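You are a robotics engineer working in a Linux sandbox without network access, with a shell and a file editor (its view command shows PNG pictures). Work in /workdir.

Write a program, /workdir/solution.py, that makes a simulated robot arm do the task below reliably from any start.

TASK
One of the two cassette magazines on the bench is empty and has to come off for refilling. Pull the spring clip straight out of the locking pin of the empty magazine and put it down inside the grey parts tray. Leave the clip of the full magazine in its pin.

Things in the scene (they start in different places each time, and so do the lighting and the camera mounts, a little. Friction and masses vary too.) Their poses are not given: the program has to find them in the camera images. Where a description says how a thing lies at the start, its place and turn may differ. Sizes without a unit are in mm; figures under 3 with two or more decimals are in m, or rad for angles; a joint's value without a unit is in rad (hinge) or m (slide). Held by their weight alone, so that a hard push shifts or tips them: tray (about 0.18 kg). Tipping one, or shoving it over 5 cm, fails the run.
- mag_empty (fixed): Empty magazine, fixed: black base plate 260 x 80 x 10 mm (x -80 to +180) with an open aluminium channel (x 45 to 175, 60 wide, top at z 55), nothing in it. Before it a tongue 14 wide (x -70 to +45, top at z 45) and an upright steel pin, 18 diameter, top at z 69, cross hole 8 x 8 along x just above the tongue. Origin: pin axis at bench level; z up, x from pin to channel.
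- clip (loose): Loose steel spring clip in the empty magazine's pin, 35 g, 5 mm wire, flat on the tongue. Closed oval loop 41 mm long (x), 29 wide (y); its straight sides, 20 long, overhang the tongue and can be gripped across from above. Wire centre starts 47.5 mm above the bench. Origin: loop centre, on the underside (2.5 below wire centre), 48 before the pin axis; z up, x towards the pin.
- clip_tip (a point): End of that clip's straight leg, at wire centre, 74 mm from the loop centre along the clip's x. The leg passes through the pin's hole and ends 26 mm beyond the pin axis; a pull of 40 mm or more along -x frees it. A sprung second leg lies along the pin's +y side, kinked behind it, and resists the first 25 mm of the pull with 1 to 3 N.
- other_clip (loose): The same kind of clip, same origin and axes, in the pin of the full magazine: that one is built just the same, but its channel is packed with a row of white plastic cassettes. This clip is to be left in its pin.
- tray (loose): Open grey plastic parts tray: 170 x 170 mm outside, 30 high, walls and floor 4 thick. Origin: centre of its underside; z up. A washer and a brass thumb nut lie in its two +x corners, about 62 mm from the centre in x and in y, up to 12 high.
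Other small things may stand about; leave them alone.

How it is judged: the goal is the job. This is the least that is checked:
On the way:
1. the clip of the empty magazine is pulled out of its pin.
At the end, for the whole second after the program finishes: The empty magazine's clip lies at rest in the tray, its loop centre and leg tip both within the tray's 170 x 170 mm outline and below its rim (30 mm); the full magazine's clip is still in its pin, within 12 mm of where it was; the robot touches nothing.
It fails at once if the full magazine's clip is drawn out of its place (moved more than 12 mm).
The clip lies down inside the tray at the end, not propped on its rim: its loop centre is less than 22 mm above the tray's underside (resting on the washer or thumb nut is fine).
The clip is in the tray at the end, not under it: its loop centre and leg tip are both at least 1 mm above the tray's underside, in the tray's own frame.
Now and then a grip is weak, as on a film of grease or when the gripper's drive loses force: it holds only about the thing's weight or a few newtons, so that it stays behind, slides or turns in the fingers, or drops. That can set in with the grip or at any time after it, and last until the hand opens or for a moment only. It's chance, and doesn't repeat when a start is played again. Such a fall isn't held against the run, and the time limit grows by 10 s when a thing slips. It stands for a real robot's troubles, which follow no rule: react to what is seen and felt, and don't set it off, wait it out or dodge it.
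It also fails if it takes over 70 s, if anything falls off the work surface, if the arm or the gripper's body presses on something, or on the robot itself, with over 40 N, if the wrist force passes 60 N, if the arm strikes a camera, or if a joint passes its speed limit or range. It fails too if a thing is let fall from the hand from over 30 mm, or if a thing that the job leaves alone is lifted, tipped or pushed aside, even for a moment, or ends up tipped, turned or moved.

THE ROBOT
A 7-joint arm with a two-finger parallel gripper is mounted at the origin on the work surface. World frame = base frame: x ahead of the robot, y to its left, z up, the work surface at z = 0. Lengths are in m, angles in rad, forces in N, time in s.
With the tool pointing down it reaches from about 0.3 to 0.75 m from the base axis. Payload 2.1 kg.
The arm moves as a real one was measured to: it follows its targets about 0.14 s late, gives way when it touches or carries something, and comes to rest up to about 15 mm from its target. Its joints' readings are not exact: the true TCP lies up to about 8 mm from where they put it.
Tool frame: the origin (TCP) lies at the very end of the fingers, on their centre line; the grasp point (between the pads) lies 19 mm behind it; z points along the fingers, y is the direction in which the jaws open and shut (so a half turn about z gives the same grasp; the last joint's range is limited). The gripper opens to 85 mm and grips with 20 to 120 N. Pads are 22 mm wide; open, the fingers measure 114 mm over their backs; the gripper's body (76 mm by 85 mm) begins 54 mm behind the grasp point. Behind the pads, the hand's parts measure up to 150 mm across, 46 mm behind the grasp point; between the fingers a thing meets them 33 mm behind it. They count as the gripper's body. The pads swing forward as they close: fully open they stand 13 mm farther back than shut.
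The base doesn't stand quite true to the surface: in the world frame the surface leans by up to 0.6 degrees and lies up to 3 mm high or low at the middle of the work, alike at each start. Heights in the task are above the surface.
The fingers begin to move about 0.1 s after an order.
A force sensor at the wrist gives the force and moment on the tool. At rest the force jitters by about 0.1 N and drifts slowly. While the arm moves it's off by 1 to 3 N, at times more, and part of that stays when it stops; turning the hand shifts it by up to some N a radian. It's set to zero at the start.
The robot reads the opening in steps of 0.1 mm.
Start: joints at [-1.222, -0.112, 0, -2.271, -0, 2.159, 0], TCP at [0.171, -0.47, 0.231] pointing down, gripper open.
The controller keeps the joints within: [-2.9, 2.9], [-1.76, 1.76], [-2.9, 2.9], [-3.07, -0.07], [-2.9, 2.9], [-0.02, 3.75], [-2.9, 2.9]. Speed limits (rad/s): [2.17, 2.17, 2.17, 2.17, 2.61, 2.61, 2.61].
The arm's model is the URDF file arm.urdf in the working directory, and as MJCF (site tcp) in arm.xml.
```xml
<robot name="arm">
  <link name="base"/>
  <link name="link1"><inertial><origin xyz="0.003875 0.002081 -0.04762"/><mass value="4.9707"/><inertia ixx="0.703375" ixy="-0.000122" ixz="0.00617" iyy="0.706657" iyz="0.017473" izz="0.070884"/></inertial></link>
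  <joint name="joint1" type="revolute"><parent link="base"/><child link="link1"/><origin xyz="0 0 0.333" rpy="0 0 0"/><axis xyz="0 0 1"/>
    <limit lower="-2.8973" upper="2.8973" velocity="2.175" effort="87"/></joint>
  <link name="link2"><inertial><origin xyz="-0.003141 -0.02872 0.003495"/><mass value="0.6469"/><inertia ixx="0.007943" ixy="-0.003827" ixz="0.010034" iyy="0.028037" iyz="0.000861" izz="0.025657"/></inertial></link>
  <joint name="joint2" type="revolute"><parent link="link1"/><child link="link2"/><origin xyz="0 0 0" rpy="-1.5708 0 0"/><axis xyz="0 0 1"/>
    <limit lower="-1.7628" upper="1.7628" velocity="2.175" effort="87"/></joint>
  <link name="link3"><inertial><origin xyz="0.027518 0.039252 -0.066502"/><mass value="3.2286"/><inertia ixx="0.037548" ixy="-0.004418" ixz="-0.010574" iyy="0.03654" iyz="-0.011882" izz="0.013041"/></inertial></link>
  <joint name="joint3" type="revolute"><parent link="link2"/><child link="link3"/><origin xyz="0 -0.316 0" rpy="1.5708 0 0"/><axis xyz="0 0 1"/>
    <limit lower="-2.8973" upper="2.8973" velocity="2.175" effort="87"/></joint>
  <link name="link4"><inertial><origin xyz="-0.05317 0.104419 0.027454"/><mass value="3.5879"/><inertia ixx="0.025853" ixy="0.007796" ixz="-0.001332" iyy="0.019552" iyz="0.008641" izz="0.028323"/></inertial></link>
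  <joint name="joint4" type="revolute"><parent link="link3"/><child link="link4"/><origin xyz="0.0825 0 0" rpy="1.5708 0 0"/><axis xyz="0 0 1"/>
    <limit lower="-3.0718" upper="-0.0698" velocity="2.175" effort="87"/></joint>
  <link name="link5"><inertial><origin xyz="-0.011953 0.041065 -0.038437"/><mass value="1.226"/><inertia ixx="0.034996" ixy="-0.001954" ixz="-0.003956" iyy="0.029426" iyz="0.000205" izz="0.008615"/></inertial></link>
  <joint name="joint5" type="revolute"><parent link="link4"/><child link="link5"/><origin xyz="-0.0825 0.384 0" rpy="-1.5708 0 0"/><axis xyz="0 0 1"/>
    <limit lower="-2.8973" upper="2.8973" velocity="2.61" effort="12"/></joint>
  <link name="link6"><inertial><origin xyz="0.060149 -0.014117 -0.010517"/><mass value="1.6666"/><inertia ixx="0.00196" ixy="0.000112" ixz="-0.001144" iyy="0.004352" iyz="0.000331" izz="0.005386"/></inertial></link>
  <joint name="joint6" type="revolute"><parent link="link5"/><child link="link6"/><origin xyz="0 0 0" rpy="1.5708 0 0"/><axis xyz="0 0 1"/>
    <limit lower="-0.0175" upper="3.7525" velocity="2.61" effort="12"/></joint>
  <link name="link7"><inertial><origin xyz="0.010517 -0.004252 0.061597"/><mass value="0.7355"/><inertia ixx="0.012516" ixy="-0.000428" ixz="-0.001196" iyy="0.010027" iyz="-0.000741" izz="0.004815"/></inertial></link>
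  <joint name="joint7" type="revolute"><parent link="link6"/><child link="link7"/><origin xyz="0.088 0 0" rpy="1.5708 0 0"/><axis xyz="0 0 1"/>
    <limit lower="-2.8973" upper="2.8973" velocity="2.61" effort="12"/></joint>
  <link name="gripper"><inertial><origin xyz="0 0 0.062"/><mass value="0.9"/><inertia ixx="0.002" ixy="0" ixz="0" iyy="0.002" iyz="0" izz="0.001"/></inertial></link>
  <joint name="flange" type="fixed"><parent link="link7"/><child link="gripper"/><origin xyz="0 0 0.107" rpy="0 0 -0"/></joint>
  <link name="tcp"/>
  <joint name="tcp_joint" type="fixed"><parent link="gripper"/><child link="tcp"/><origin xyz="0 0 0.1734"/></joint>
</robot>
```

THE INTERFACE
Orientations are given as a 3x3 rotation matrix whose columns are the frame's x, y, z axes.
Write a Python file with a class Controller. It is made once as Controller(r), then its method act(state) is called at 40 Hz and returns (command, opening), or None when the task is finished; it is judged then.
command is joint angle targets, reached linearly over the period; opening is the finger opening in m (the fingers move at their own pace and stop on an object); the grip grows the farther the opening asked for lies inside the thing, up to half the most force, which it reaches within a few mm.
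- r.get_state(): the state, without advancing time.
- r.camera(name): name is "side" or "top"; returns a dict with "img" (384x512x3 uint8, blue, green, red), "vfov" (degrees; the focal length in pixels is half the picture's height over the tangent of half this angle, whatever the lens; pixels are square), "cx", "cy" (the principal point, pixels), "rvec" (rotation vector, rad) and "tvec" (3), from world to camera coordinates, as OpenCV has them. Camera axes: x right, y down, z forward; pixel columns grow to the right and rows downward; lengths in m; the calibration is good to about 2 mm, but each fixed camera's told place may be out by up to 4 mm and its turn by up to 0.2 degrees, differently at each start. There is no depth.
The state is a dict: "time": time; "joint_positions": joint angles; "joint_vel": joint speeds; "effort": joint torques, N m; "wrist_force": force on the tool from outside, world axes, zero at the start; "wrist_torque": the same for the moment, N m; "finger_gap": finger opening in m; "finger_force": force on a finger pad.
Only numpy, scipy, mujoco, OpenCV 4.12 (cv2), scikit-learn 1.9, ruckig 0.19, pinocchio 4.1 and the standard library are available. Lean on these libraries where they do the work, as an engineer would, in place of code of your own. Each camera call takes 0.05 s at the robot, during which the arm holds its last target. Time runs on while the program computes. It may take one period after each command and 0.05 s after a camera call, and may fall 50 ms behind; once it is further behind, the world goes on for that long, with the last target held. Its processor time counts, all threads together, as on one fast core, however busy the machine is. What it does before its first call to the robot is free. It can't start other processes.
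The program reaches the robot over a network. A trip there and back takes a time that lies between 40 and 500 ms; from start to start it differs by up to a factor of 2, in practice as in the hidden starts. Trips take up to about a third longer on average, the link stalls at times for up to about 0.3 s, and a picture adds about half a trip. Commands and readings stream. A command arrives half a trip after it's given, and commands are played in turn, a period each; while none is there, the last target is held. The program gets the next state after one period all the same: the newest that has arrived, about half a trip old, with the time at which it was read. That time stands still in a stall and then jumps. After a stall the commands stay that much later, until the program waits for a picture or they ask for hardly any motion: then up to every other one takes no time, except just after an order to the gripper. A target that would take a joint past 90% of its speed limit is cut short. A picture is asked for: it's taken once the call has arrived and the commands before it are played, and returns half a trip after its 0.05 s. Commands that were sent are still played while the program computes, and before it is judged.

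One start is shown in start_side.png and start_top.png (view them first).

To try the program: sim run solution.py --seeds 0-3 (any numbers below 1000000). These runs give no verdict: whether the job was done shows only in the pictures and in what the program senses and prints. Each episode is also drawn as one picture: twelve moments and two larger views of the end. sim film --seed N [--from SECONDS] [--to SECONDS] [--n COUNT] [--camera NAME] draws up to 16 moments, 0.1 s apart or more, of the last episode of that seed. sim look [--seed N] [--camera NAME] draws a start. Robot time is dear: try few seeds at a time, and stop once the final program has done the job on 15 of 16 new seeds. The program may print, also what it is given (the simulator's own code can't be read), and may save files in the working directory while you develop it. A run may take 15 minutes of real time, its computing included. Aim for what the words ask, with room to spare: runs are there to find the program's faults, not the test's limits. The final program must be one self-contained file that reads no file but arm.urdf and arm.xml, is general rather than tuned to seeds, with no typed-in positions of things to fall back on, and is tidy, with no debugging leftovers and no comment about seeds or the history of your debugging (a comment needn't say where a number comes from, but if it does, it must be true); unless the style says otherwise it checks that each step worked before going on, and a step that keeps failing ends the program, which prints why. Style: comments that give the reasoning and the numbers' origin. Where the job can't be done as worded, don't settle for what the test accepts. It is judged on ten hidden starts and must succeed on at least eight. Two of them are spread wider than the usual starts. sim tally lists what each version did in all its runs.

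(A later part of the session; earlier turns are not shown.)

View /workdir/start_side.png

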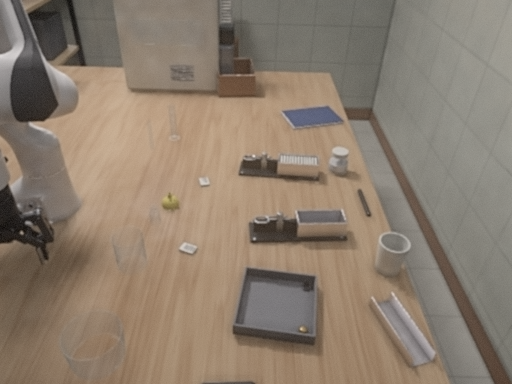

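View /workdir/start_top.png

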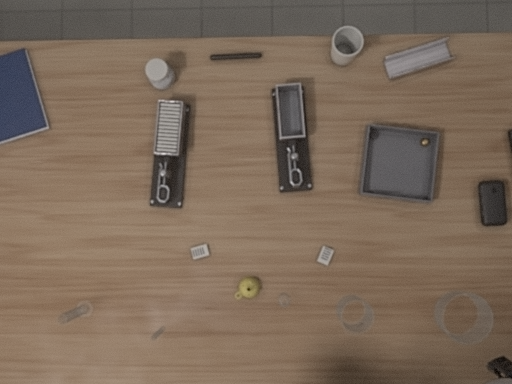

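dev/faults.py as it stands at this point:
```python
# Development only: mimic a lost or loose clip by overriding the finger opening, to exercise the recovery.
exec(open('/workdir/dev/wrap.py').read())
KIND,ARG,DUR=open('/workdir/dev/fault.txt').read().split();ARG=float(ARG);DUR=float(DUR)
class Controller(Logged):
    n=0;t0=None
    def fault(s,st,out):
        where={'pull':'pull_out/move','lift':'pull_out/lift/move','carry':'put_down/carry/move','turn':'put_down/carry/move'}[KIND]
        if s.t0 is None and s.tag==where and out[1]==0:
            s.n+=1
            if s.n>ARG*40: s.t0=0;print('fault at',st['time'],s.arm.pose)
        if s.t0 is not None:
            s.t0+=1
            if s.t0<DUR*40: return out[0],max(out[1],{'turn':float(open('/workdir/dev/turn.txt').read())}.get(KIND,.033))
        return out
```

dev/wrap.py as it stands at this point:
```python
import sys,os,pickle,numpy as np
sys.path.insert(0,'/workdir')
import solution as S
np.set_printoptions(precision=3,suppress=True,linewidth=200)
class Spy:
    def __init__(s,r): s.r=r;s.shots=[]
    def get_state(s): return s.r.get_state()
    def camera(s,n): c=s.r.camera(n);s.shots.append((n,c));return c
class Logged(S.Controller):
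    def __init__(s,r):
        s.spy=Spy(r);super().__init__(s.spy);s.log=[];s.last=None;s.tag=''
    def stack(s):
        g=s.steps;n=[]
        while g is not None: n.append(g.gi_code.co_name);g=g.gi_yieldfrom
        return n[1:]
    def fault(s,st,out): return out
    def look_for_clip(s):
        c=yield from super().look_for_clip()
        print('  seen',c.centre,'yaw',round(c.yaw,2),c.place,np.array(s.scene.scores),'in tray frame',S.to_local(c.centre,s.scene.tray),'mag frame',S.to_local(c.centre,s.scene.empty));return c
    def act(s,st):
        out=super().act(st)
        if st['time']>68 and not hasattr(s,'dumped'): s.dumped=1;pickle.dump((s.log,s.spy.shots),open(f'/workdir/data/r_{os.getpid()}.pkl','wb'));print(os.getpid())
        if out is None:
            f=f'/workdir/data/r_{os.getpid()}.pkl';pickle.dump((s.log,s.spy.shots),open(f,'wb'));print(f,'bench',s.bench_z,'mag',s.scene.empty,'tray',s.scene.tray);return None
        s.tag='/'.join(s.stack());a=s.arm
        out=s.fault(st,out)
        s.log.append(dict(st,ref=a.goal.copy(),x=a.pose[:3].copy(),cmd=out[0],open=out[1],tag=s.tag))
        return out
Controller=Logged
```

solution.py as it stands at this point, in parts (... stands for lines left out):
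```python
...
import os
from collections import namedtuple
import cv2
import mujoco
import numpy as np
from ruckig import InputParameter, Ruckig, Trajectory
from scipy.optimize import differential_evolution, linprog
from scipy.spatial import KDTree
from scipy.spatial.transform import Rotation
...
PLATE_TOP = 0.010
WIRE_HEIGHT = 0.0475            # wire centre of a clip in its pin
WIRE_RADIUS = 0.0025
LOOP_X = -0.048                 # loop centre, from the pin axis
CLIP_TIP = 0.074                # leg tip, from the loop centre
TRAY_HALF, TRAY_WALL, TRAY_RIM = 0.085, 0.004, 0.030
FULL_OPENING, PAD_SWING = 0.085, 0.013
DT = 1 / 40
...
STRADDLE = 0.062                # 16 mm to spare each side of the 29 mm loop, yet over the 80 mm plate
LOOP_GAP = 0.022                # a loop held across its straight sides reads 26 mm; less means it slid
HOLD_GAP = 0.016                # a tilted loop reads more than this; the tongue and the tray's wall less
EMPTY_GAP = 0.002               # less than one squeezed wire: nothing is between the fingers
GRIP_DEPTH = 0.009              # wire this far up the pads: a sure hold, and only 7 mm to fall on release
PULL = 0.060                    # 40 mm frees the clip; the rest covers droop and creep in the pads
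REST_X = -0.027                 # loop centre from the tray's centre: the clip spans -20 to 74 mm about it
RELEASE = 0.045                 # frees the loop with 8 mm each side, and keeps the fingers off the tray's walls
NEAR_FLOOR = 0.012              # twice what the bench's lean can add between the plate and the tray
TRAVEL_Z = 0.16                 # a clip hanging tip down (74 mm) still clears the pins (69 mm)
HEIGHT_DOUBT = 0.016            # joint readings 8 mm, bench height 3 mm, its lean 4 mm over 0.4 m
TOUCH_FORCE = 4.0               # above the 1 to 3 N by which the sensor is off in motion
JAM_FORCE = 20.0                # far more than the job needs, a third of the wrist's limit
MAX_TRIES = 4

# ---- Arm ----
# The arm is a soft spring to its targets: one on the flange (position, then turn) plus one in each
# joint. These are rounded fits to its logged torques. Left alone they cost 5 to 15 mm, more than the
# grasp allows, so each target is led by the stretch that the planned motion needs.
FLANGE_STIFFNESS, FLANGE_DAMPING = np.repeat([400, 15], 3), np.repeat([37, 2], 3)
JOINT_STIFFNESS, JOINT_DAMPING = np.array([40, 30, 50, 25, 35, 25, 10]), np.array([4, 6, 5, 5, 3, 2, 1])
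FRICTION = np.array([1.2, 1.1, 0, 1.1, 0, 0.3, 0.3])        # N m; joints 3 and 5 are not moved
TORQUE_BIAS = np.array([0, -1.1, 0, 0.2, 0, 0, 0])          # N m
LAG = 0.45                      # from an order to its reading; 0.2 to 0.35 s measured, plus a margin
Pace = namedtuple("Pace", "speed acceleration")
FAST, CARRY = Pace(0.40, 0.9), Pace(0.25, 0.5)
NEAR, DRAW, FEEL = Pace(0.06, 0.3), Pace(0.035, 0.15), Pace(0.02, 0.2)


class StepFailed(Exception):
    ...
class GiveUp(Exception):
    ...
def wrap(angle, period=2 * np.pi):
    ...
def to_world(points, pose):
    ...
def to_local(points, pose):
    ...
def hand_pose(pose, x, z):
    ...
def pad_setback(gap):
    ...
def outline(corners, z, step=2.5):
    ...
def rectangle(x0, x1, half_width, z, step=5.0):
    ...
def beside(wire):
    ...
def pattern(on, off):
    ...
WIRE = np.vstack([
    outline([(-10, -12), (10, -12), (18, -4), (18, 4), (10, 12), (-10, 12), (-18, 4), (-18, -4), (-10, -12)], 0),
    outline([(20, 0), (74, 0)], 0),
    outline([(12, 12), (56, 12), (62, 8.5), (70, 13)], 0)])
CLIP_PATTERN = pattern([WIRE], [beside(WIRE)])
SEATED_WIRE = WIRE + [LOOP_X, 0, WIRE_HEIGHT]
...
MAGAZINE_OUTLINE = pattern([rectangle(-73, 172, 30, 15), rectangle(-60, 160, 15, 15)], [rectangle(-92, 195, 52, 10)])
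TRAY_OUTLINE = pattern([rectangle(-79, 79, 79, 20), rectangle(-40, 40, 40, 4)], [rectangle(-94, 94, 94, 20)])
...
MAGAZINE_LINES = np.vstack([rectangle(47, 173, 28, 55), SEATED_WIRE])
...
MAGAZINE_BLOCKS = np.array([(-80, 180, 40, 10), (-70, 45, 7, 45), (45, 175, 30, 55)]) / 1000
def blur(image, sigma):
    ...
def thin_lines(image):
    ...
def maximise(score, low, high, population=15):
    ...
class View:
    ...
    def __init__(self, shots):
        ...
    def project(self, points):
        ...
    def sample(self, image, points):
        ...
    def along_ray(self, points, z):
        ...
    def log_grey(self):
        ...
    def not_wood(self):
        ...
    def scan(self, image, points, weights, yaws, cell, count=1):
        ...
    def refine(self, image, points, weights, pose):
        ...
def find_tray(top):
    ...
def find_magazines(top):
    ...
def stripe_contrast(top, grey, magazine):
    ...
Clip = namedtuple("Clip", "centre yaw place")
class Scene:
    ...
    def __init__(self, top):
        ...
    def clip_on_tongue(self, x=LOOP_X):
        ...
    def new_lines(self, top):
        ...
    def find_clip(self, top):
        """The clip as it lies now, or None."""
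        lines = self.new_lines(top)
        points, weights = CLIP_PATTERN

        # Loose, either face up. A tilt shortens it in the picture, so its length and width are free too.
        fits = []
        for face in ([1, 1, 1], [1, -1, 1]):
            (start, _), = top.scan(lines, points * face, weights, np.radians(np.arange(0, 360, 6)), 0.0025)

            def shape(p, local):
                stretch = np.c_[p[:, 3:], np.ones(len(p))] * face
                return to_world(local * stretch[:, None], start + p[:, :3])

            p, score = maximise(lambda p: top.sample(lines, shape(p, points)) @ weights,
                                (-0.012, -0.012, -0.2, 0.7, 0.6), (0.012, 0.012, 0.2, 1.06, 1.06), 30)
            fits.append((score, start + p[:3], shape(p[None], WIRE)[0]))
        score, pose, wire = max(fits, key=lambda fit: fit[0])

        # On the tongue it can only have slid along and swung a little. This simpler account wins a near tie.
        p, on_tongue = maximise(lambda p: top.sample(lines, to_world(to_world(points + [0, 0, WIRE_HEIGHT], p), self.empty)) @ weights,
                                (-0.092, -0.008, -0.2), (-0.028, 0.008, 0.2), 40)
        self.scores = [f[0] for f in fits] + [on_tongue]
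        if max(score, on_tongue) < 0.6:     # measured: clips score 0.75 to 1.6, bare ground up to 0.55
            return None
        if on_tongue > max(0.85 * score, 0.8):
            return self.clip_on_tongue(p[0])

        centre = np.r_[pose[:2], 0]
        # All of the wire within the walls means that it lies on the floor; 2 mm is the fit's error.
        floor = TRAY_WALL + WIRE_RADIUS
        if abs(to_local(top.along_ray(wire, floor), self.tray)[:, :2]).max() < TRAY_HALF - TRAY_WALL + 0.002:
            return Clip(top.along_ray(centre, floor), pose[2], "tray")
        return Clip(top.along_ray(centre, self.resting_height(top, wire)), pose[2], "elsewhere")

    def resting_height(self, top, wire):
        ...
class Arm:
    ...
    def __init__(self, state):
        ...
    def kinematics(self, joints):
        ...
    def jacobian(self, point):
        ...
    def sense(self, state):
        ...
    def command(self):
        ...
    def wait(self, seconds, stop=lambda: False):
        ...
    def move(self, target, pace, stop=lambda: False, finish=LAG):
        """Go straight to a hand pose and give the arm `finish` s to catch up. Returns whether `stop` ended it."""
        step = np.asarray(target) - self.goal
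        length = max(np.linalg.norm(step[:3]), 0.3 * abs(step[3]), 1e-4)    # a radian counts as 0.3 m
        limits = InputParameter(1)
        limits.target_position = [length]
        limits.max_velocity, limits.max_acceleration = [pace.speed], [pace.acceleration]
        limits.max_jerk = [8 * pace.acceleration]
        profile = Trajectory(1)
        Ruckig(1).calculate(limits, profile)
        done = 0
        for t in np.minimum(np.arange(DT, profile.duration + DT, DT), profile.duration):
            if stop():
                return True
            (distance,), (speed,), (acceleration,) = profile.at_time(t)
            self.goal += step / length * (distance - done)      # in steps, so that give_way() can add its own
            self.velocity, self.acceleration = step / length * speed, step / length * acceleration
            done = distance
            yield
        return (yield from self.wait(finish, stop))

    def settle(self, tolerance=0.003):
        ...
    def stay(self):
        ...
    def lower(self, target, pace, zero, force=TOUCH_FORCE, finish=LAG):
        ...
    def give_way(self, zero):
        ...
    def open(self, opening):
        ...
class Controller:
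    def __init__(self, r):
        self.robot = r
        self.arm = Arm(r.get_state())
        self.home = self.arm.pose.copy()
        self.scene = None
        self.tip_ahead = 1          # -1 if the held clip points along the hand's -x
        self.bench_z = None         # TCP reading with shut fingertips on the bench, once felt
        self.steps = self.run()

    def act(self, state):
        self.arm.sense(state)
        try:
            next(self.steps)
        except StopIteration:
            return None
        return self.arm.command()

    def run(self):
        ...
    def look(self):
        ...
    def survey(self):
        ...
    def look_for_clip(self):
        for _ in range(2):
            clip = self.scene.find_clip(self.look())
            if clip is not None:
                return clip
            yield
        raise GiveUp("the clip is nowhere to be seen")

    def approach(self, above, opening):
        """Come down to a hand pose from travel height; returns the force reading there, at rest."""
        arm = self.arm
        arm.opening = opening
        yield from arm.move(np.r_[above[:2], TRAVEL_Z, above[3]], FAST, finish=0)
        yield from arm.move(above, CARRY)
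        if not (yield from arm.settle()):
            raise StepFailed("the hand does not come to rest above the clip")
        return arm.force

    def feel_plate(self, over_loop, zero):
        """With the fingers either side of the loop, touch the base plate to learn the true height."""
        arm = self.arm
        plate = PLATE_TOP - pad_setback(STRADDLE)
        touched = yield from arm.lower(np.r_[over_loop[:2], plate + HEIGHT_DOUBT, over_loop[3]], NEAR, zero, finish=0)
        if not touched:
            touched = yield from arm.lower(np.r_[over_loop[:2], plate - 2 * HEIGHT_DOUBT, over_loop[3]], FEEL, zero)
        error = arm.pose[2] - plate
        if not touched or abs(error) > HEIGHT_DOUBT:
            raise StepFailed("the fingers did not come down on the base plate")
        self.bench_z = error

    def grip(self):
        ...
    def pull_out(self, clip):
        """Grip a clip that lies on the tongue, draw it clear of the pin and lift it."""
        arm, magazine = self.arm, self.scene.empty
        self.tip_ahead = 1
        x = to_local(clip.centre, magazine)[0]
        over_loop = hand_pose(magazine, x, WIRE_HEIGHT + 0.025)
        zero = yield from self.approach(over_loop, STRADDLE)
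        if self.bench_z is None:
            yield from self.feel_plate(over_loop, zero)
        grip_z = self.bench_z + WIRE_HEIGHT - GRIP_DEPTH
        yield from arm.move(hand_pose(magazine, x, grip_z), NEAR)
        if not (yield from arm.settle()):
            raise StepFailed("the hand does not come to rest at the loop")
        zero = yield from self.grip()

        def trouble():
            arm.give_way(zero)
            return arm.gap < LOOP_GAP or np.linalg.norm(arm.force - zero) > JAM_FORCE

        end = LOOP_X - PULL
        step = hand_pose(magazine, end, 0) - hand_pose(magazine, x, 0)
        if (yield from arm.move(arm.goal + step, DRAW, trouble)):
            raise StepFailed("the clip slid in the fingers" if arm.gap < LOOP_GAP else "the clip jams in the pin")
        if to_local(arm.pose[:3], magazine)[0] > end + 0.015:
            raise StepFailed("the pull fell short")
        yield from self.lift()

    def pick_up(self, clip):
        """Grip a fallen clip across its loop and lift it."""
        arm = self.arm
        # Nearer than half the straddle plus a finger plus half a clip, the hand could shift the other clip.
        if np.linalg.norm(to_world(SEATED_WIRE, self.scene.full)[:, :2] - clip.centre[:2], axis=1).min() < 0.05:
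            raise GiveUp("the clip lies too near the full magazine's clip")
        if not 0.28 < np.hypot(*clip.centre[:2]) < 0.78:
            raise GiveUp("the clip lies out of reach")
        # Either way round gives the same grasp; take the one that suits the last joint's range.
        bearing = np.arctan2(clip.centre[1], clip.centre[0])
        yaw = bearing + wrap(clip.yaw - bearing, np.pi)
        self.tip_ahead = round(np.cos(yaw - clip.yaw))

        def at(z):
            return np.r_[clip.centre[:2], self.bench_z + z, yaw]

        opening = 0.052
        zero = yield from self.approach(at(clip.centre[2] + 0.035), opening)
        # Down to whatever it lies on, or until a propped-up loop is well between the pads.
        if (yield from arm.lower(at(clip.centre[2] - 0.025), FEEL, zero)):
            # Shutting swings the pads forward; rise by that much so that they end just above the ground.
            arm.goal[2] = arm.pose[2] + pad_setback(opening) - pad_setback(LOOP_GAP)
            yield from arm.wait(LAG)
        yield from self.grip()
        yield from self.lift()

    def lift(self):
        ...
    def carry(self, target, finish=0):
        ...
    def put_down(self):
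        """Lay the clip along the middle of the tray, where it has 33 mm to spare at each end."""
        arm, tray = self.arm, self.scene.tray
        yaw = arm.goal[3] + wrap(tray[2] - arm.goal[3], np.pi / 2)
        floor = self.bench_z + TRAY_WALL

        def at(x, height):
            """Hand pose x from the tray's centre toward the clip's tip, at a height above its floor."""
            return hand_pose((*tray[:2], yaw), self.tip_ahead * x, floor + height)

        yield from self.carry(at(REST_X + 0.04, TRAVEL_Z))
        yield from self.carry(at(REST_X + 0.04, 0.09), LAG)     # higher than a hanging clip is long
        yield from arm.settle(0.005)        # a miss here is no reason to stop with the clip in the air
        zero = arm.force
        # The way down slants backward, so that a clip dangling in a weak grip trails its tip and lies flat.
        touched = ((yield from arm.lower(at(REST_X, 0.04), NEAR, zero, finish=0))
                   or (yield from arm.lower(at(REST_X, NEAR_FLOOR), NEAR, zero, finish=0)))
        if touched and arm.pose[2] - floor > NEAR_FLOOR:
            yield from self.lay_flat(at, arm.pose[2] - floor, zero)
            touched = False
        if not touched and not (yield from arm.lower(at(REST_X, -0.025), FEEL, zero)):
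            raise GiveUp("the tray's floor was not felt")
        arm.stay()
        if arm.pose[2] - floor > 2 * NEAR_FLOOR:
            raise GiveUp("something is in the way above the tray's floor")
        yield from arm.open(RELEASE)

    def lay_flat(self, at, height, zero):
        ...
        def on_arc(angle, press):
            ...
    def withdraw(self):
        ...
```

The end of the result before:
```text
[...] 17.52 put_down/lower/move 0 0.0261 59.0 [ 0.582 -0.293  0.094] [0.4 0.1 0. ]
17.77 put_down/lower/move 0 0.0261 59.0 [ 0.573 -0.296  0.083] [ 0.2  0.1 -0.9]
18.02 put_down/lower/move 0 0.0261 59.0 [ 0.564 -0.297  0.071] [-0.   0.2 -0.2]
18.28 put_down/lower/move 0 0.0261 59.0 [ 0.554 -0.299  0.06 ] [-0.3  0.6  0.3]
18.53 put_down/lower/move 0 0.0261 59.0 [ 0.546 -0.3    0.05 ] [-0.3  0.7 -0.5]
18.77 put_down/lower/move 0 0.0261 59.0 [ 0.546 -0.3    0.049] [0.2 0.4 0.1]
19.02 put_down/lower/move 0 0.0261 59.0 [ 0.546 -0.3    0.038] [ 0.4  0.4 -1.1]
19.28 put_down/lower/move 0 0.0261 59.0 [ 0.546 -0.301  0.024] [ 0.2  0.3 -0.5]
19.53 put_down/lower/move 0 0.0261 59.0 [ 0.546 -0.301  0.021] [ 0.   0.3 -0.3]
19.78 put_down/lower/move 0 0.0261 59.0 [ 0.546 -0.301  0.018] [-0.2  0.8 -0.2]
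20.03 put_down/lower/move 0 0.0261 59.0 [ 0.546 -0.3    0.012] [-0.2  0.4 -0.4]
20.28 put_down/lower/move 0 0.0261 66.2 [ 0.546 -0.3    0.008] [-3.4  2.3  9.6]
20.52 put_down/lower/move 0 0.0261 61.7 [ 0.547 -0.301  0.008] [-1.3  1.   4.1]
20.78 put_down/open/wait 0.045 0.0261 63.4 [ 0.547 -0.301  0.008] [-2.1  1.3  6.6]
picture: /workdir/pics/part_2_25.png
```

```bash
cd /workdir; python - <<'E'
s=open('solution.py').read()
def rep(a,b):
    global s
    assert s.count(a)==1,a
    s=s.replace(a,b)
def between(a,b,new):
    global s
    i=s.index(a);j=s.index(b,i);s=s[:i]+new+s[j:]
rep("        self.scores = [f[0] for f in fits] + [on_tongue]\n","")
rep("import os\n","import itertools\nimport os\n")
between("        self.tip_ahead = 1          #","        self.steps",'''        self.bench_z = 0.0          # TCP reading with shut fingertips on the bench
        self.bench_felt = False
        self.tip_ahead = 1          # -1 if the clip's legs point along the hand's -x
        # For a fallen clip: first an opening that forgives errors, then one that fits into tight places.
        self.openings = itertools.cycle((0.052, 0.040))
''')
between("    def feel_plate","    def grip",'''    def feel_down(self, ground, doubt, zero):
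        """Sink briskly to `doubt` above the TCP height `ground`, then slowly to a touch. Returns whether one came."""
        arm = self.arm
        x, y, _, yaw = arm.goal
        # The last target lies deep enough for the soft arm to build up the touch force.
        return ((yield from arm.lower([x, y, ground + doubt, yaw], NEAR, zero, finish=0))
                or (yield from arm.lower([x, y, ground - doubt - 0.012, yaw], FEEL, zero)))

    def feel_plate(self, zero):
        """With the fingers either side of the loop, touch the base plate to learn the true height."""
        plate = PLATE_TOP - pad_setback(STRADDLE)
        touched = yield from self.feel_down(plate, HEIGHT_DOUBT, zero)
        error = self.arm.pose[2] - plate
        if not touched or abs(error) > HEIGHT_DOUBT:
            raise StepFailed("the fingers did not come down on the base plate")
        self.bench_z, self.bench_felt = error, True

''')
between("    def approach","    def feel_down",'''    def approach(self, clip, opening):
        """Bring the open hand to rest above the loop; returns the force reading there."""
        arm = self.arm
        # Either way round gives the same grasp; take the one that keeps the last joint mid-range.
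        bearing = np.arctan2(clip.centre[1], clip.centre[0])
        yaw = bearing + wrap(clip.yaw - bearing, np.pi)
        self.tip_ahead = round(np.cos(yaw - clip.yaw))
        arm.opening = opening
        yield from arm.move(np.r_[clip.centre[:2], TRAVEL_Z, yaw], FAST, finish=0)
        yield from arm.move(np.r_[clip.centre[:2], HOVER_Z, yaw], CARRY)
        if not (yield from arm.settle()):
            raise StepFailed("the hand does not come to rest above the clip")
        return arm.force

''')
between("        self.tip_ahead = 1\n        x = to_local","        if not (yield from arm.settle()):\n            raise StepFailed(\"the hand does not come to rest at the loop",'''        zero = yield from self.approach(clip, STRADDLE)
        if not self.bench_felt:
            yield from self.feel_plate(zero)
        if (yield from arm.lower(np.r_[clip.centre[:2], self.bench_z + WIRE_HEIGHT - GRIP_DEPTH, arm.goal[3]],
                                 NEAR, zero, JAM_FORCE)):
            raise StepFailed("a finger came down on the clip")
''')
rep("hand_pose(magazine, end, 0) - hand_pose(magazine, x, 0)","hand_pose(magazine, end, 0) - hand_pose(magazine, to_local(clip.centre, magazine)[0], 0)")
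between("        if not 0.28 < np.hypot","            # Shutting swings",'''        opening = next(self.openings)
        zero = yield from self.approach(clip, opening)
        # Down to whatever it lies on or, if the loop is propped up, until that is well between the pads.
        if (yield from self.feel_down(self.bench_z + clip.centre[2] - WIRE_RADIUS - pad_setback(opening), 0.008, zero)):
''')
rep('''        yaw = arm.goal[3] + wrap(tray[2] - arm.goal[3], np.pi / 2)
''','')
rep("hand_pose((*tray[:2], yaw), self.tip_ahead","hand_pose(tray, self.tip_ahead")
rep("HEIGHT_DOUBT = ","HOVER_Z = 0.08                  # just above the pins; any lower and the hand feels its way\nHEIGHT_DOUBT = ")
rep("        step = np.asarray(target) - self.goal\n",'''        if np.hypot(*target[:2]) > REACH:
            raise GiveUp("the target is out of reach")
        step = np.asarray(target) - self.goal
''')
rep("LAG = 0.45","REACH = 0.785                   # by the model, the elbow is straight at 0.80 m at travel height\nLAG = 0.45")
open('solution.py','w').write(s)
w=open('dev/wrap.py').read().replace(",np.array(s.scene.scores)","");open('dev/wrap.py','w').write(w)
f=open('dev/faults.py').read();open('dev/faults.py','w').write(f)
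E
cat solution.py; awk 'length>120{print FILENAME": "FNR}' solution.py
python - <<'E'
import sys;sys.path.insert(0,'/workdir')
import solution as S,numpy as np
q=np.array([-1.222,-0.112,0,-2.271,0,2.159,0])
for tgt in ([.78,0,.16,0],[.6,.5,.16,-.4],[.33,.3,.16,2.3],[.3,0,.16,1.5],[.36,.45,.16,-.6]):
    a=S.Arm(dict(joint_positions=q,joint_vel=q*0,finger_gap=.085,finger_force=0,wrist_force=np.zeros(3)));C=[]
    for _ in a.move(np.array(tgt),S.FAST): C.append(a.command()[0])
    C=np.array(C);print(tgt,(abs(np.diff(C,axis=0)).max(0)*40).round(2),C[-1].round(2))
E
```

```text
"""Pull the spring clip out of the empty magazine's pin and lay it in the tray.

Plan
  1. From the start pose, where the arm hides nothing, find both magazines and the
     tray in the top picture and tell the empty magazine from the full one.
  2. Straddle the clip's loop and touch the base plate: camera, joint readings and
     bench are each some mm out, and the touch gives the true height.
  3. Grip the loop near the fingertips and pull along the magazine's axis, giving
     way to side forces. Lift, carry, lower until the tray's floor is felt, let go.
  4. Return to the start pose and look for the clip. If it is not in the tray (it
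     stayed in the pin or fell), fetch it from where it is seen.

Units are m, rad, N and s; only the shape outlines are written in mm. A planar pose
is (x, y, yaw), a hand pose (x, y, z, yaw) with the tool pointing down.
"""
import itertools
import os
from collections import namedtuple

import cv2
import mujoco
import numpy as np
from ruckig import InputParameter, Ruckig, Trajectory
from scipy.optimize import differential_evolution, linprog
from scipy.spatial import KDTree
from scipy.spatial.transform import Rotation

# ---- Sizes from the task description ----
PLATE_TOP = 0.010
WIRE_HEIGHT = 0.0475            # wire centre of a clip in its pin
WIRE_RADIUS = 0.0025
LOOP_X = -0.048                 # loop centre, from the pin axis
CLIP_TIP = 0.074                # leg tip, from the loop centre
TRAY_HALF, TRAY_WALL, TRAY_RIM = 0.085, 0.004, 0.030
FULL_OPENING, PAD_SWING = 0.085, 0.013
DT = 1 / 40

# ---- Grasp and path ----
STRADDLE = 0.062                # 16 mm to spare each side of the 29 mm loop, yet over the 80 mm plate
LOOP_GAP = 0.022                # a loop held across its straight sides reads 26 mm; less means it slid
HOLD_GAP = 0.016                # a tilted loop reads more than this; the tongue and the tray's wall less
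EMPTY_GAP = 0.002               # less than one squeezed wire: nothing is between the fingers
GRIP_DEPTH = 0.009              # wire this far up the pads: a sure hold, and only 7 mm to fall on release
PULL = 0.060                    # 40 mm frees the clip; the rest covers droop and creep in the pads
REST_X = -0.027                 # loop centre from the tray's centre: the clip spans -20 to 74 mm about it
RELEASE = 0.045                 # frees the loop with 8 mm each side, and keeps the fingers off the tray's walls
NEAR_FLOOR = 0.012              # twice what the bench's lean can add between the plate and the tray
TRAVEL_Z = 0.16                 # a clip hanging tip down (74 mm) still clears the pins (69 mm)
HOVER_Z = 0.08                  # just above the pins; any lower and the hand feels its way
HEIGHT_DOUBT = 0.016            # joint readings 8 mm, bench height 3 mm, its lean 4 mm over 0.4 m
TOUCH_FORCE = 4.0               # above the 1 to 3 N by which the sensor is off in motion
JAM_FORCE = 20.0                # far more than the job needs, a third of the wrist's limit
MAX_TRIES = 4

# ---- Arm ----
# The arm is a soft spring to its targets: one on the flange (position, then turn) plus one in each
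# joint. These are rounded fits to its logged torques. Left alone they cost 5 to 15 mm, more than the
# grasp allows, so each target is led by the stretch that the planned motion needs.
FLANGE_STIFFNESS, FLANGE_DAMPING = np.repeat([400, 15], 3), np.repeat([37, 2], 3)
JOINT_STIFFNESS, JOINT_DAMPING = np.array([40, 30, 50, 25, 35, 25, 10]), np.array([4, 6, 5, 5, 3, 2, 1])
FRICTION = np.array([1.2, 1.1, 0, 1.1, 0, 0.3, 0.3])        # N m; joints 3 and 5 are not moved
TORQUE_BIAS = np.array([0, -1.1, 0, 0.2, 0, 0, 0])          # N m
REACH = 0.785                   # by the model, the elbow is straight at 0.80 m at travel height
LAG = 0.45                      # from an order to its reading; 0.2 to 0.35 s measured, plus a margin
Pace = namedtuple("Pace", "speed acceleration")
FAST, CARRY = Pace(0.40, 0.9), Pace(0.25, 0.5)
NEAR, DRAW, FEEL = Pace(0.06, 0.3), Pace(0.035, 0.15), Pace(0.02, 0.2)


class StepFailed(Exception):
    """This try went wrong; another may work."""


class GiveUp(Exception):
    """Going on would be useless or unsafe."""


# ======================================== Geometry ========================================

def wrap(angle, period=2 * np.pi):
    return (angle + period / 2) % period - period / 2


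def to_world(points, pose):
    """Points (..., n, 3) of a thing at a planar pose (..., 3); the leading axes broadcast."""
    x, y, yaw = np.moveaxis(np.asarray(pose, float)[..., None], -2, 0)
    px, py, pz = np.moveaxis(np.asarray(points, float), -1, 0)
    c, s = np.cos(yaw), np.sin(yaw)
    return np.stack([x + c * px - s * py, y + s * px + c * py, pz + 0 * x], axis=-1)


def to_local(points, pose):
    return Rotation.from_euler("z", -pose[2]).apply(np.asarray(points) - [pose[0], pose[1], 0])


def hand_pose(pose, x, z):
    """Hand pose on a thing's x axis, with the jaws shutting across that axis."""
    return np.r_[to_world([[x, 0, z]], pose)[0], pose[2]]


def pad_setback(gap):
    """How far the fingertips stand behind the TCP; they swing on an arc, hence the square."""
    return PAD_SWING * (gap / FULL_OPENING) ** 2


def outline(corners, z, step=2.5):
    """Evenly spaced points (m) along a polyline given in mm."""
    points = np.vstack([np.linspace(a, b, max(1, round(np.hypot(*np.subtract(b, a)) / step)), endpoint=False)
                        for a, b in zip(corners, corners[1:])])
    return np.c_[points, np.full(len(points), z)] / 1000


def rectangle(x0, x1, half_width, z, step=5.0):
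    return outline([(x0, -half_width), (x1, -half_width), (x1, half_width), (x0, half_width),
                    (x0, -half_width)], z, step)


def beside(wire):
    """Points of the bare ground next to a wire, about one wire's width from its centre line."""
    low, high = wire.min(axis=0) - 0.007, wire.max(axis=0) + 0.007
    grid = np.array([(x, y, 0) for x in np.arange(low[0], high[0], 0.002) for y in np.arange(low[1], high[1], 0.002)])
    return grid[abs(KDTree(wire).query(grid)[0] - 0.0055) < 0.0008]


def pattern(on, off):
    """Points and weights that score (mean over `on`) minus (mean over `off`)."""
    on, off = np.vstack(on), np.vstack(off)
    return np.vstack([on, off]), np.r_[np.full(len(on), 1 / len(on)), np.full(len(off), -1 / len(off))]


# The wire's centre line about the loop centre. Overall sizes are the task's; the loop's
# corners and the kink of the sprung leg were read off an average of top pictures.
WIRE = np.vstack([
    outline([(-10, -12), (10, -12), (18, -4), (18, 4), (10, 12), (-10, 12), (-18, 4), (-18, -4), (-10, -12)], 0),
    outline([(20, 0), (74, 0)], 0),
    outline([(12, 12), (56, 12), (62, 8.5), (70, 13)], 0)])
CLIP_PATTERN = pattern([WIRE], [beside(WIRE)])
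SEATED_WIRE = WIRE + [LOOP_X, 0, WIRE_HEIGHT]
# Outlines: just inside the thing it is grey, black or white; just outside it is wood.
MAGAZINE_OUTLINE = pattern([rectangle(-73, 172, 30, 15), rectangle(-60, 160, 15, 15)], [rectangle(-92, 195, 52, 10)])
TRAY_OUTLINE = pattern([rectangle(-79, 79, 79, 20), rectangle(-40, 40, 40, 4)], [rectangle(-94, 94, 94, 20)])
# The thin bright lines of a magazine: the channel's rim and the clip.
MAGAZINE_LINES = np.vstack([rectangle(47, 173, 28, 55), SEATED_WIRE])
# What a fallen clip can rest on: plate, tongue and channel as (x0, x1, half width, top).
MAGAZINE_BLOCKS = np.array([(-80, 180, 40, 10), (-70, 45, 7, 45), (45, 175, 30, 55)]) / 1000


# ========================================= Vision =========================================

def blur(image, sigma):
    return cv2.GaussianBlur(image, (0, 0), sigma)


def thin_lines(image):
    """Keep features as narrow as the wire (2 pixels); drop shading and broad patches."""
    return blur(image, 0.6) - blur(image, 2.5)


def maximise(score, low, high, population=15):
    """Best point in a box and its score; `score` rates many points (k, n) at once."""
    best = differential_evolution(lambda x: -score(x.T), list(zip(low, high)), popsize=population, maxiter=50,
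                                  tol=1e-3, polish=False, vectorized=True, updating="deferred", rng=0)
    return best.x, -best.fun


class View:
    """The mean of some pictures from one camera, with its calibration."""

    def __init__(self, shots):
        shot = shots[0]
        self.image = np.mean([s["img"] for s in shots], axis=0).astype(np.float32)
        self.focal = self.image.shape[0] / 2 / np.tan(np.radians(shot["vfov"]) / 2)
        self.centre = np.array([shot["cx"], shot["cy"]])
        self.rotation = cv2.Rodrigues(np.asarray(shot["rvec"], float))[0]
        self.translation = np.asarray(shot["tvec"], float).ravel()
        self.eye = -self.rotation.T @ self.translation

    def project(self, points):
        p = points @ self.rotation.T + self.translation
        return self.focal * p[..., :2] / p[..., 2:] + self.centre

    def sample(self, image, points):
        """Values of an image at world points (..., 3)."""
        pixels = self.project(points).astype(np.float32)
        values = cv2.remap(image, pixels.reshape(-1, pixels.shape[-2], 2), None, cv2.INTER_LINEAR)
        return values.reshape(pixels.shape[:-1])

    def along_ray(self, points, z):
        """The points at height z that this camera sees in the same place as `points`."""
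        ray = points - self.eye
        return self.eye + ray * ((z - self.eye[2]) / ray[..., 2])[..., None]

    def log_grey(self):
        """On a log scale, contrast is the same in light and in shadow."""
        return np.log(self.image.mean(axis=2) + 10)

    def not_wood(self):
        """0 where the colour is as warm as the bench's (the picture's median), 1 where half that or less."""
        blue, _, red = cv2.split(blur(self.image, 0.7))
        warmth = (red - blue) / (red + blue + 30)
        return np.clip(2.2 - 2.4 * warmth / np.median(warmth), 0, 1)

    def scan(self, image, points, weights, yaws, cell, count=1):
        """The best few planar poses of a pattern anywhere within the arm's reach, with their scores."""
        middle = points.mean(axis=0)
        x, y = np.meshgrid(np.arange(0.15, 0.95, cell), np.arange(-0.6, 0.6, cell))
        plan = self.sample(image, np.dstack([x, y, np.full(x.shape, middle[2])]))
        radius = np.linalg.norm(points - middle, axis=1).max()
        half = int(radius / cell) + 2
        scores, best_yaw = np.full(x.shape, -np.inf), np.zeros(x.shape)
        for yaw in yaws:
            cells = np.round(to_world(points - middle, (0, 0, yaw)) / cell).astype(int) + half
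            kernel = np.zeros((2 * half + 1, 2 * half + 1), np.float32)
            np.add.at(kernel, (cells[:, 1], cells[:, 0]), weights)
            response = cv2.filter2D(plan, -1, kernel, borderType=cv2.BORDER_REPLICATE)
            best_yaw[response > scores] = yaw
            scores = np.maximum(scores, response)
        found = []
        for _ in range(count):
            i = np.unravel_index(scores.argmax(), scores.shape)
            origin = to_world([-middle], (x[i], y[i], best_yaw[i]))[0]
            found.append((np.r_[origin[:2], best_yaw[i]], scores[i]))
            scores[np.hypot(x - x[i], y - y[i]) < radius / 2] = -np.inf
        return found

    def refine(self, image, points, weights, pose):
        """Polish a scanned pose, now with every point at its true height."""
        span = np.array([0.012, 0.012, 0.1])
        return maximise(lambda poses: self.sample(image, to_world(points, poses)) @ weights, pose - span, pose + span)


def find_tray(top):
    mask = blur(top.not_wood(), 1.5)
    (pose, _), = top.scan(mask, *TRAY_OUTLINE, np.radians(np.arange(-45, 45, 4)), 0.005)
    pose, score = top.refine(mask, *TRAY_OUTLINE, pose)
    if score < 0.65:                # measured: the tray scores about 0.9, anything else under 0.6
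        raise StepFailed(f"no tray seen (match {score:.2f})")
    return pose


def find_magazines(top):
    """Planar poses of the empty and the full magazine."""
    grey = top.log_grey()
    lines, weights = thin_lines(grey), np.full(len(MAGAZINE_LINES), 1 / len(MAGAZINE_LINES))
    found = []
    for pose, _ in top.scan(blur(top.not_wood(), 1), *MAGAZINE_OUTLINE, np.radians(np.arange(-90, 90, 3)), 0.005, 4):
        # The outline fits either way round; the lines decide. The plate's middle is at x = 50 mm.
        turned = np.r_[to_world([[0.1, 0, 0]], pose)[0, :2], wrap(pose[2] + np.pi)]
        pose, score = max((top.refine(lines, MAGAZINE_LINES, weights, p) for p in (pose, turned)), key=lambda f: f[1])
        if score > 0.1 and all(np.hypot(*(pose - other)[:2]) > 0.05 for other in found):
            found.append(pose)
        if len(found) == 2:
            break
    else:
        raise StepFailed(f"{len(found)} of the two magazines seen")

    stripes = [stripe_contrast(top, grey, pose) for pose in found]
    if max(stripes) < 2 * min(stripes):
        raise StepFailed("cannot tell the empty magazine from the full one")
    return found[np.argmin(stripes)], found[np.argmax(stripes)]


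def stripe_contrast(top, grey, magazine):
    """Strength of the stripes that cassettes make across a channel (one every 9.3 mm in the pictures).

    Whiteness would be a weaker sign, because bare aluminium can glint as brightly as plastic.
    """
    along = np.arange(0.055, 0.165, 0.001)
    inside = [(x, y, 0.053) for x in along for y in np.linspace(-0.016, 0.016, 9)]
    profile = top.sample(grey, to_world(inside, magazine)).reshape(len(along), -1).mean(axis=1)
    spectrum = abs(np.fft.rfft((profile - profile.mean()) * np.hanning(len(along)), 512)) / len(along)
    frequency = np.fft.rfftfreq(512, 0.001)
    return spectrum[(frequency > 1 / 0.011) & (frequency < 1 / 0.008)].max()


# Loop centre, direction of the legs, and whether it lies on the empty magazine's tongue or in the tray.
Clip = namedtuple("Clip", "centre yaw place")


class Scene:
    """What stands on the bench, and the first picture to compare later ones with."""

    def __init__(self, top):
        self.empty, self.full = find_magazines(top)
        self.tray = find_tray(top)
        self.on_grey = top.not_wood()
        # The clip is painted out, so that it counts as new even if it stays in the pin. A
        # morphological opening wider than the wire removes it and keeps its dark ground.
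        near_clip = np.zeros(self.on_grey.shape, np.uint8)
        for pixel in top.project(to_world(SEATED_WIRE, self.empty)):
            cv2.circle(near_clip, tuple(int(round(v)) for v in pixel), 3, 1, -1)
        painted_out = blur(cv2.morphologyEx(blur(top.image, 0.7), cv2.MORPH_OPEN, np.ones((5, 5))), 1)
        self.background = np.where(near_clip[..., None], painted_out, top.image)
        # The parked hand never looks quite the same twice. It is nearer the base than a clip can fall.
        self.watched = np.ones_like(self.on_grey)
        corners = top.project(np.array([(0.25, 0.7, 0), (0.25, -0.7, 0), (-0.2, -0.7, 0), (-0.2, 0.7, 0)]))
< truncated lines 297-417 >
... self.velocity, self.acceleration = np.zeros(4), np.zeros(4)
        return self.goal_joints + np.linalg.solve(stiffness, torque), self.opening

    def wait(self, seconds, stop=lambda: False):
        """Returns whether `stop` ended the wait."""
        for _ in range(round(seconds / DT)):
            if stop():
                return True
            yield
        return False

    def move(self, target, pace, stop=lambda: False, finish=LAG):
        """Go straight to a hand pose and give the arm `finish` s to catch up. Returns whether `stop` ended it."""
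        if np.hypot(*target[:2]) > REACH:
            raise GiveUp("the target is out of reach")
        step = np.asarray(target) - self.goal
        length = max(np.linalg.norm(step[:3]), 0.3 * abs(step[3]), 1e-4)    # a radian counts as 0.3 m
        limits = InputParameter(1)
        limits.target_position = [length]
        limits.max_velocity, limits.max_acceleration = [pace.speed], [pace.acceleration]
        limits.max_jerk = [8 * pace.acceleration]
        profile = Trajectory(1)
        Ruckig(1).calculate(limits, profile)
        done = 0
        for t in np.minimum(np.arange(DT, profile.duration + DT, DT), profile.duration):
            if stop():
                return True
            (distance,), (speed,), (acceleration,) = profile.at_time(t)
            self.goal += step / length * (distance - done)      # in steps, so that give_way() can add its own
            self.velocity, self.acceleration = step / length * speed, step / length * acceleration
            done = distance
            yield
        return (yield from self.wait(finish, stop))

    def settle(self, tolerance=0.003):
        """In free air, nudge the hand onto its goal. Returns whether it got near enough."""
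        for nudges in range(4):
            yield from self.wait(1, lambda: self.joint_speed < 0.03)
            error = (self.goal - self.pose)[:3]
            # Sticking joints make the last mm slow to win, so each nudge widens the tolerance.
            if np.linalg.norm(error) < tolerance * (1 + nudges / 2):
                return True
            # Step the goal back and the trim forward, then make up the distance as a planned move.
            goal, error = self.goal.copy(), np.clip(0.8 * error, -0.01, 0.01)
            self.goal[:3] -= error
            self.trim += error
            yield from self.move(goal, FEEL)
        return False

    def stay(self):
        """Stop pushing: where the hand is becomes its goal."""
        self.goal[:3] = self.pose[:3]

    def lower(self, target, pace, zero, force=TOUCH_FORCE, finish=LAG):
        """Move until something pushes back up. Returns whether it did."""
        return (yield from self.move(target, pace, lambda: self.force[2] - zero[2] > force, finish))

    def give_way(self, zero):
        """Yield for one period to forces across the hand's x axis, beyond the sensor's error in motion."""
        turn = Rotation.from_euler("z", self.goal[3])
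        force = turn.inv().apply(self.force - zero) * [0, 1, 1]
        # 1.2 mm/s per N against an arm of about 1 N/mm: a loop slow enough for the lag.
        self.goal[:3] += turn.apply(force - np.clip(force, -2, 2)) * 0.0012 * DT

    def open(self, opening):
        self.opening = opening
        if not (yield from self.wait(2, lambda: abs(self.gap - opening) < 0.002)):
            raise GiveUp("the fingers do not open")


# ========================================== Task ==========================================

class Controller:
    def __init__(self, r):
        self.robot = r
        self.arm = Arm(r.get_state())
        self.home = self.arm.pose.copy()
        self.scene = None
        self.bench_z = 0.0          # TCP reading with shut fingertips on the bench
        self.bench_felt = False
        self.tip_ahead = 1          # -1 if the clip's legs point along the hand's -x
        # For a fallen clip: first an opening that forgives errors, then one that fits into tight places.
        self.openings = itertools.cycle((0.052, 0.040))
        self.steps = self.run()

    def act(self, state):
        self.arm.sense(state)
        try:
            next(self.steps)
        except StopIteration:
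            return None
        return self.arm.command()

    def run(self):
        try:
            yield from self.survey()
            clip = self.scene.clip_on_tongue()
            for _ in range(MAX_TRIES):
                try:
                    yield from (self.pull_out(clip) if clip.place == "tongue" else self.pick_up(clip))
                    yield from self.put_down()
                except StepFailed as trouble:
                    print(f"Try failed: {trouble}.")
                yield from self.withdraw()
                clip = yield from self.look_for_clip()
                if clip.place == "tray":
                    print("Done: the clip is seen lying in the tray.")
                    return
            raise GiveUp(f"the clip is not in the tray after {MAX_TRIES} tries")
        except GiveUp as reason:
            print(f"Stopped: {reason}.")

    def look(self):
        """The top camera sees all that is needed. Two pictures are averaged against noise."""
        return View([self.robot.camera("top") for _ in range(2)])

    def survey(self):
        for _ in range(MAX_TRIES):
            try:
                self.scene = Scene(self.look())
                return
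            except StepFailed as trouble:
                print(f"Survey failed: {trouble}.")
            yield
        raise GiveUp("the scene cannot be made out")

    def look_for_clip(self):
        for _ in range(2):
            clip = self.scene.find_clip(self.look())
            if clip is not None:
                return clip
            yield
        raise GiveUp("the clip is nowhere to be seen")

    def approach(self, clip, opening):
        """Bring the open hand to rest above the loop; returns the force reading there."""
        arm = self.arm
        # Either way round gives the same grasp; take the one that keeps the last joint mid-range.
        bearing = np.arctan2(clip.centre[1], clip.centre[0])
        yaw = bearing + wrap(clip.yaw - bearing, np.pi)
        self.tip_ahead = round(np.cos(yaw - clip.yaw))
        arm.opening = opening
        yield from arm.move(np.r_[clip.centre[:2], TRAVEL_Z, yaw], FAST, finish=0)
        yield from arm.move(np.r_[clip.centre[:2], HOVER_Z, yaw], CARRY)
        if not (yield from arm.settle()):
            raise StepFailed("the hand does not come to rest above the clip")
        return arm.force

    def feel_down(self, ground, doubt, zero):
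        """Sink briskly to `doubt` above the TCP height `ground`, then slowly to a touch. Returns whether one came."""
        arm = self.arm
        x, y, _, yaw = arm.goal
        # The last target lies deep enough for the soft arm to build up the touch force.
        return ((yield from arm.lower([x, y, ground + doubt, yaw], NEAR, zero, finish=0))
                or (yield from arm.lower([x, y, ground - doubt - 0.012, yaw], FEEL, zero)))

    def feel_plate(self, zero):
        """With the fingers either side of the loop, touch the base plate to learn the true height."""
        plate = PLATE_TOP - pad_setback(STRADDLE)
        touched = yield from self.feel_down(plate, HEIGHT_DOUBT, zero)
        error = self.arm.pose[2] - plate
        if not touched or abs(error) > HEIGHT_DOUBT:
            raise StepFailed("the fingers did not come down on the base plate")
        self.bench_z, self.bench_felt = error, True

    def grip(self):
        """Shut the fingers, letting the hand centre itself on what they meet. Returns the force before."""
        arm = self.arm
        zero = arm.force
        # Slowly as far as the loop, so that a pad that meets it first does not knock it away.
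        while arm.opening > LOOP_GAP:
            arm.opening -= 0.07 * DT
            arm.give_way(zero)
            yield
        arm.opening = 0
        for _ in range(round((LAG + 0.15) / DT)):
            arm.give_way(zero)
            yield
        if arm.gap < HOLD_GAP:
            raise StepFailed("the fingers missed the loop")
        return zero

    def pull_out(self, clip):
        """Grip a clip that lies on the tongue, draw it clear of the pin and lift it."""
        arm, magazine = self.arm, self.scene.empty
        zero = yield from self.approach(clip, STRADDLE)
        if not self.bench_felt:
            yield from self.feel_plate(zero)
        if (yield from arm.lower(np.r_[clip.centre[:2], self.bench_z + WIRE_HEIGHT - GRIP_DEPTH, arm.goal[3]],
                                 NEAR, zero, JAM_FORCE)):
            raise StepFailed("a finger came down on the clip")
        if not (yield from arm.settle()):
            raise StepFailed("the hand does not come to rest at the loop")
        zero = yield from self.grip()

        def trouble():
            arm.give_way(zero)
            return arm.gap < LOOP_GAP or np.linalg.norm(arm.force - zero) > JAM_FORCE

        end = LOOP_X - PULL
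        step = hand_pose(magazine, end, 0) - hand_pose(magazine, to_local(clip.centre, magazine)[0], 0)
        if (yield from arm.move(arm.goal + step, DRAW, trouble)):
            raise StepFailed("the clip slid in the fingers" if arm.gap < LOOP_GAP else "the clip jams in the pin")
        if to_local(arm.pose[:3], magazine)[0] > end + 0.015:
            raise StepFailed("the pull fell short")
        yield from self.lift()

    def pick_up(self, clip):
        """Grip a fallen clip across its loop and lift it."""
        arm = self.arm
        # Nearer than half the straddle plus a finger plus half a clip, the hand could shift the other clip.
        if np.linalg.norm(to_world(SEATED_WIRE, self.scene.full)[:, :2] - clip.centre[:2], axis=1).min() < 0.05:
            raise GiveUp("the clip lies too near the full magazine's clip")
        opening = next(self.openings)
        zero = yield from self.approach(clip, opening)
        # Down to whatever it lies on or, if the loop is propped up, until that is well between the pads.
        if (yield from self.feel_down(self.bench_z + clip.centre[2] - WIRE_RADIUS - pad_setback(opening), 0.008, zero)):
            # Shutting swings the pads forward; rise by that much so that they end just above the ground.
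            arm.goal[2] = arm.pose[2] + pad_setback(opening) - pad_setback(LOOP_GAP)
            yield from arm.wait(LAG)
        yield from self.grip()
        yield from self.lift()

    def lift(self):
        """Rise slowly at first: a clip weighs 0.35 N, so a pull downward means that something is caught."""
        arm = self.arm
        zero, start = arm.force, arm.goal.copy()
        if (yield from arm.move(start + [0, 0, 0.03, 0], NEAR, lambda: zero[2] - arm.force[2] > 2 * TOUCH_FORCE, 0)):
            yield from arm.move(start, NEAR)
            raise StepFailed("the clip is caught")
        yield from self.carry(np.r_[arm.goal[:2], TRAVEL_Z, arm.goal[3]])

    def carry(self, target, finish=0):
        if (yield from self.arm.move(target, CARRY, lambda: self.arm.gap < EMPTY_GAP, finish)):
            raise StepFailed("the clip fell out of the fingers")

    def put_down(self):
        """Lay the clip along the middle of the tray, where it has 33 mm to spare at each end."""
        arm, tray = self.arm, self.scene.tray
        floor = self.bench_z + TRAY_WALL

        def at(x, height):
            """Hand pose x from the tray's centre toward the clip's tip, at a height above its floor."""
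            return hand_pose(tray, self.tip_ahead * x, floor + height)

        yield from self.carry(at(REST_X + 0.04, TRAVEL_Z))
        yield from self.carry(at(REST_X + 0.04, 0.09), LAG)     # higher than a hanging clip is long
        yield from arm.settle(0.005)        # a miss here is no reason to stop with the clip in the air
        zero = arm.force
        # The way down slants backward, so that a clip dangling in a weak grip trails its tip and lies flat.
        touched = ((yield from arm.lower(at(REST_X, 0.04), NEAR, zero, finish=0))
                   or (yield from arm.lower(at(REST_X, NEAR_FLOOR), NEAR, zero, finish=0)))
        if touched and arm.pose[2] - floor > NEAR_FLOOR:
            yield from self.lay_flat(at, arm.pose[2] - floor, zero)
            touched = False
        if not touched and not (yield from arm.lower(at(REST_X, -0.025), FEEL, zero)):
            raise GiveUp("the tray's floor was not felt")
        arm.stay()
        if arm.pose[2] - floor > 2 * NEAR_FLOOR:
            raise GiveUp("something is in the way above the tray's floor")
        yield from arm.open(RELEASE)

    def lay_flat(self, at, height, zero):
        """A touch well above the floor is the tip of a clip that has swung down in the fingers. Let go
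        now and it would topple, so stand the tip where it belongs and swing the loop down about it."""
        arm = self.arm
        print("The clip hangs tip down; laying it flat.")
        length = max(CLIP_TIP, height + GRIP_DEPTH)
        slope = np.arcsin((height + GRIP_DEPTH) / length)

        def on_arc(angle, press):
            return at(REST_X + length * (1 - np.cos(angle)), length * np.sin(angle) - GRIP_DEPTH - press)

        arm.stay()
        yield from arm.move(arm.goal + [0, 0, 0.006, 0], NEAR, finish=0)
        yield from arm.move(on_arc(slope, -0.006), NEAR, finish=0)
        yield from arm.move(on_arc(slope, 0.002), FEEL, finish=0)
        # Ease the grip to about 7 N: twenty times the clip's weight, yet it can turn. The pads
        # give 1 mm per 20 N (measured); the second step corrects the first.
        for share in (0.7, 1):
            arm.opening = arm.gap + share * (arm.pad_force - 7) / 20000
            yield from arm.wait(LAG + 0.1)
        for angle in np.linspace(slope, np.arcsin((NEAR_FLOOR + GRIP_DEPTH) / length), 5)[1:]:
            if (yield from arm.lower(on_arc(angle, 0.002), NEAR, zero, JAM_FORCE, 0)):
                raise GiveUp("the hanging clip will not lie down")
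        yield from arm.wait(LAG)

    def withdraw(self):
        """Let go of anything still held, rise, and return to the start pose, out of the cameras' way."""
        arm = self.arm
        arm.stay()
        yield from arm.open(max(arm.opening, RELEASE))
        yield from arm.move(np.r_[arm.goal[:2], max(arm.goal[2], TRAVEL_Z), arm.goal[3]], FAST, finish=0)
        yield from arm.move(self.home, FAST)
solution.py: 333
solution.py: 359
[0.78, 0, 0.16, 0] [0.85 1.21 0.19 1.91 0.11 0.66 0.66] [ 0.    0.9   0.   -0.94 -0.    1.84 -0.  ]
[0.6, 0.5, 0.16, -0.4] [1.17 1.78 0.21 2.13 0.08 0.75 0.86] [ 0.69  0.91  0.   -0.93 -0.    1.83  1.09]
[0.33, 0.3, 0.16, 2.3] [1.15 2.14 0.22 0.86 0.07 0.65 1.06] [ 0.74 -0.17 -0.   -2.54 -0.    2.37 -1.56]
[0.3, 0, 0.16, 1.5] [0.83 1.73 0.22 0.78 0.03 0.4  1.13] [-0.   -0.69 -0.   -2.97 -0.    2.29 -1.5 ]
[0.36, 0.45, 0.16, -0.6] [1.56 2.39 0.22 1.22 0.06 0.8  1.29] [ 0.9   0.19 -0.   -2.09 -0.    2.27  1.5 ]
```

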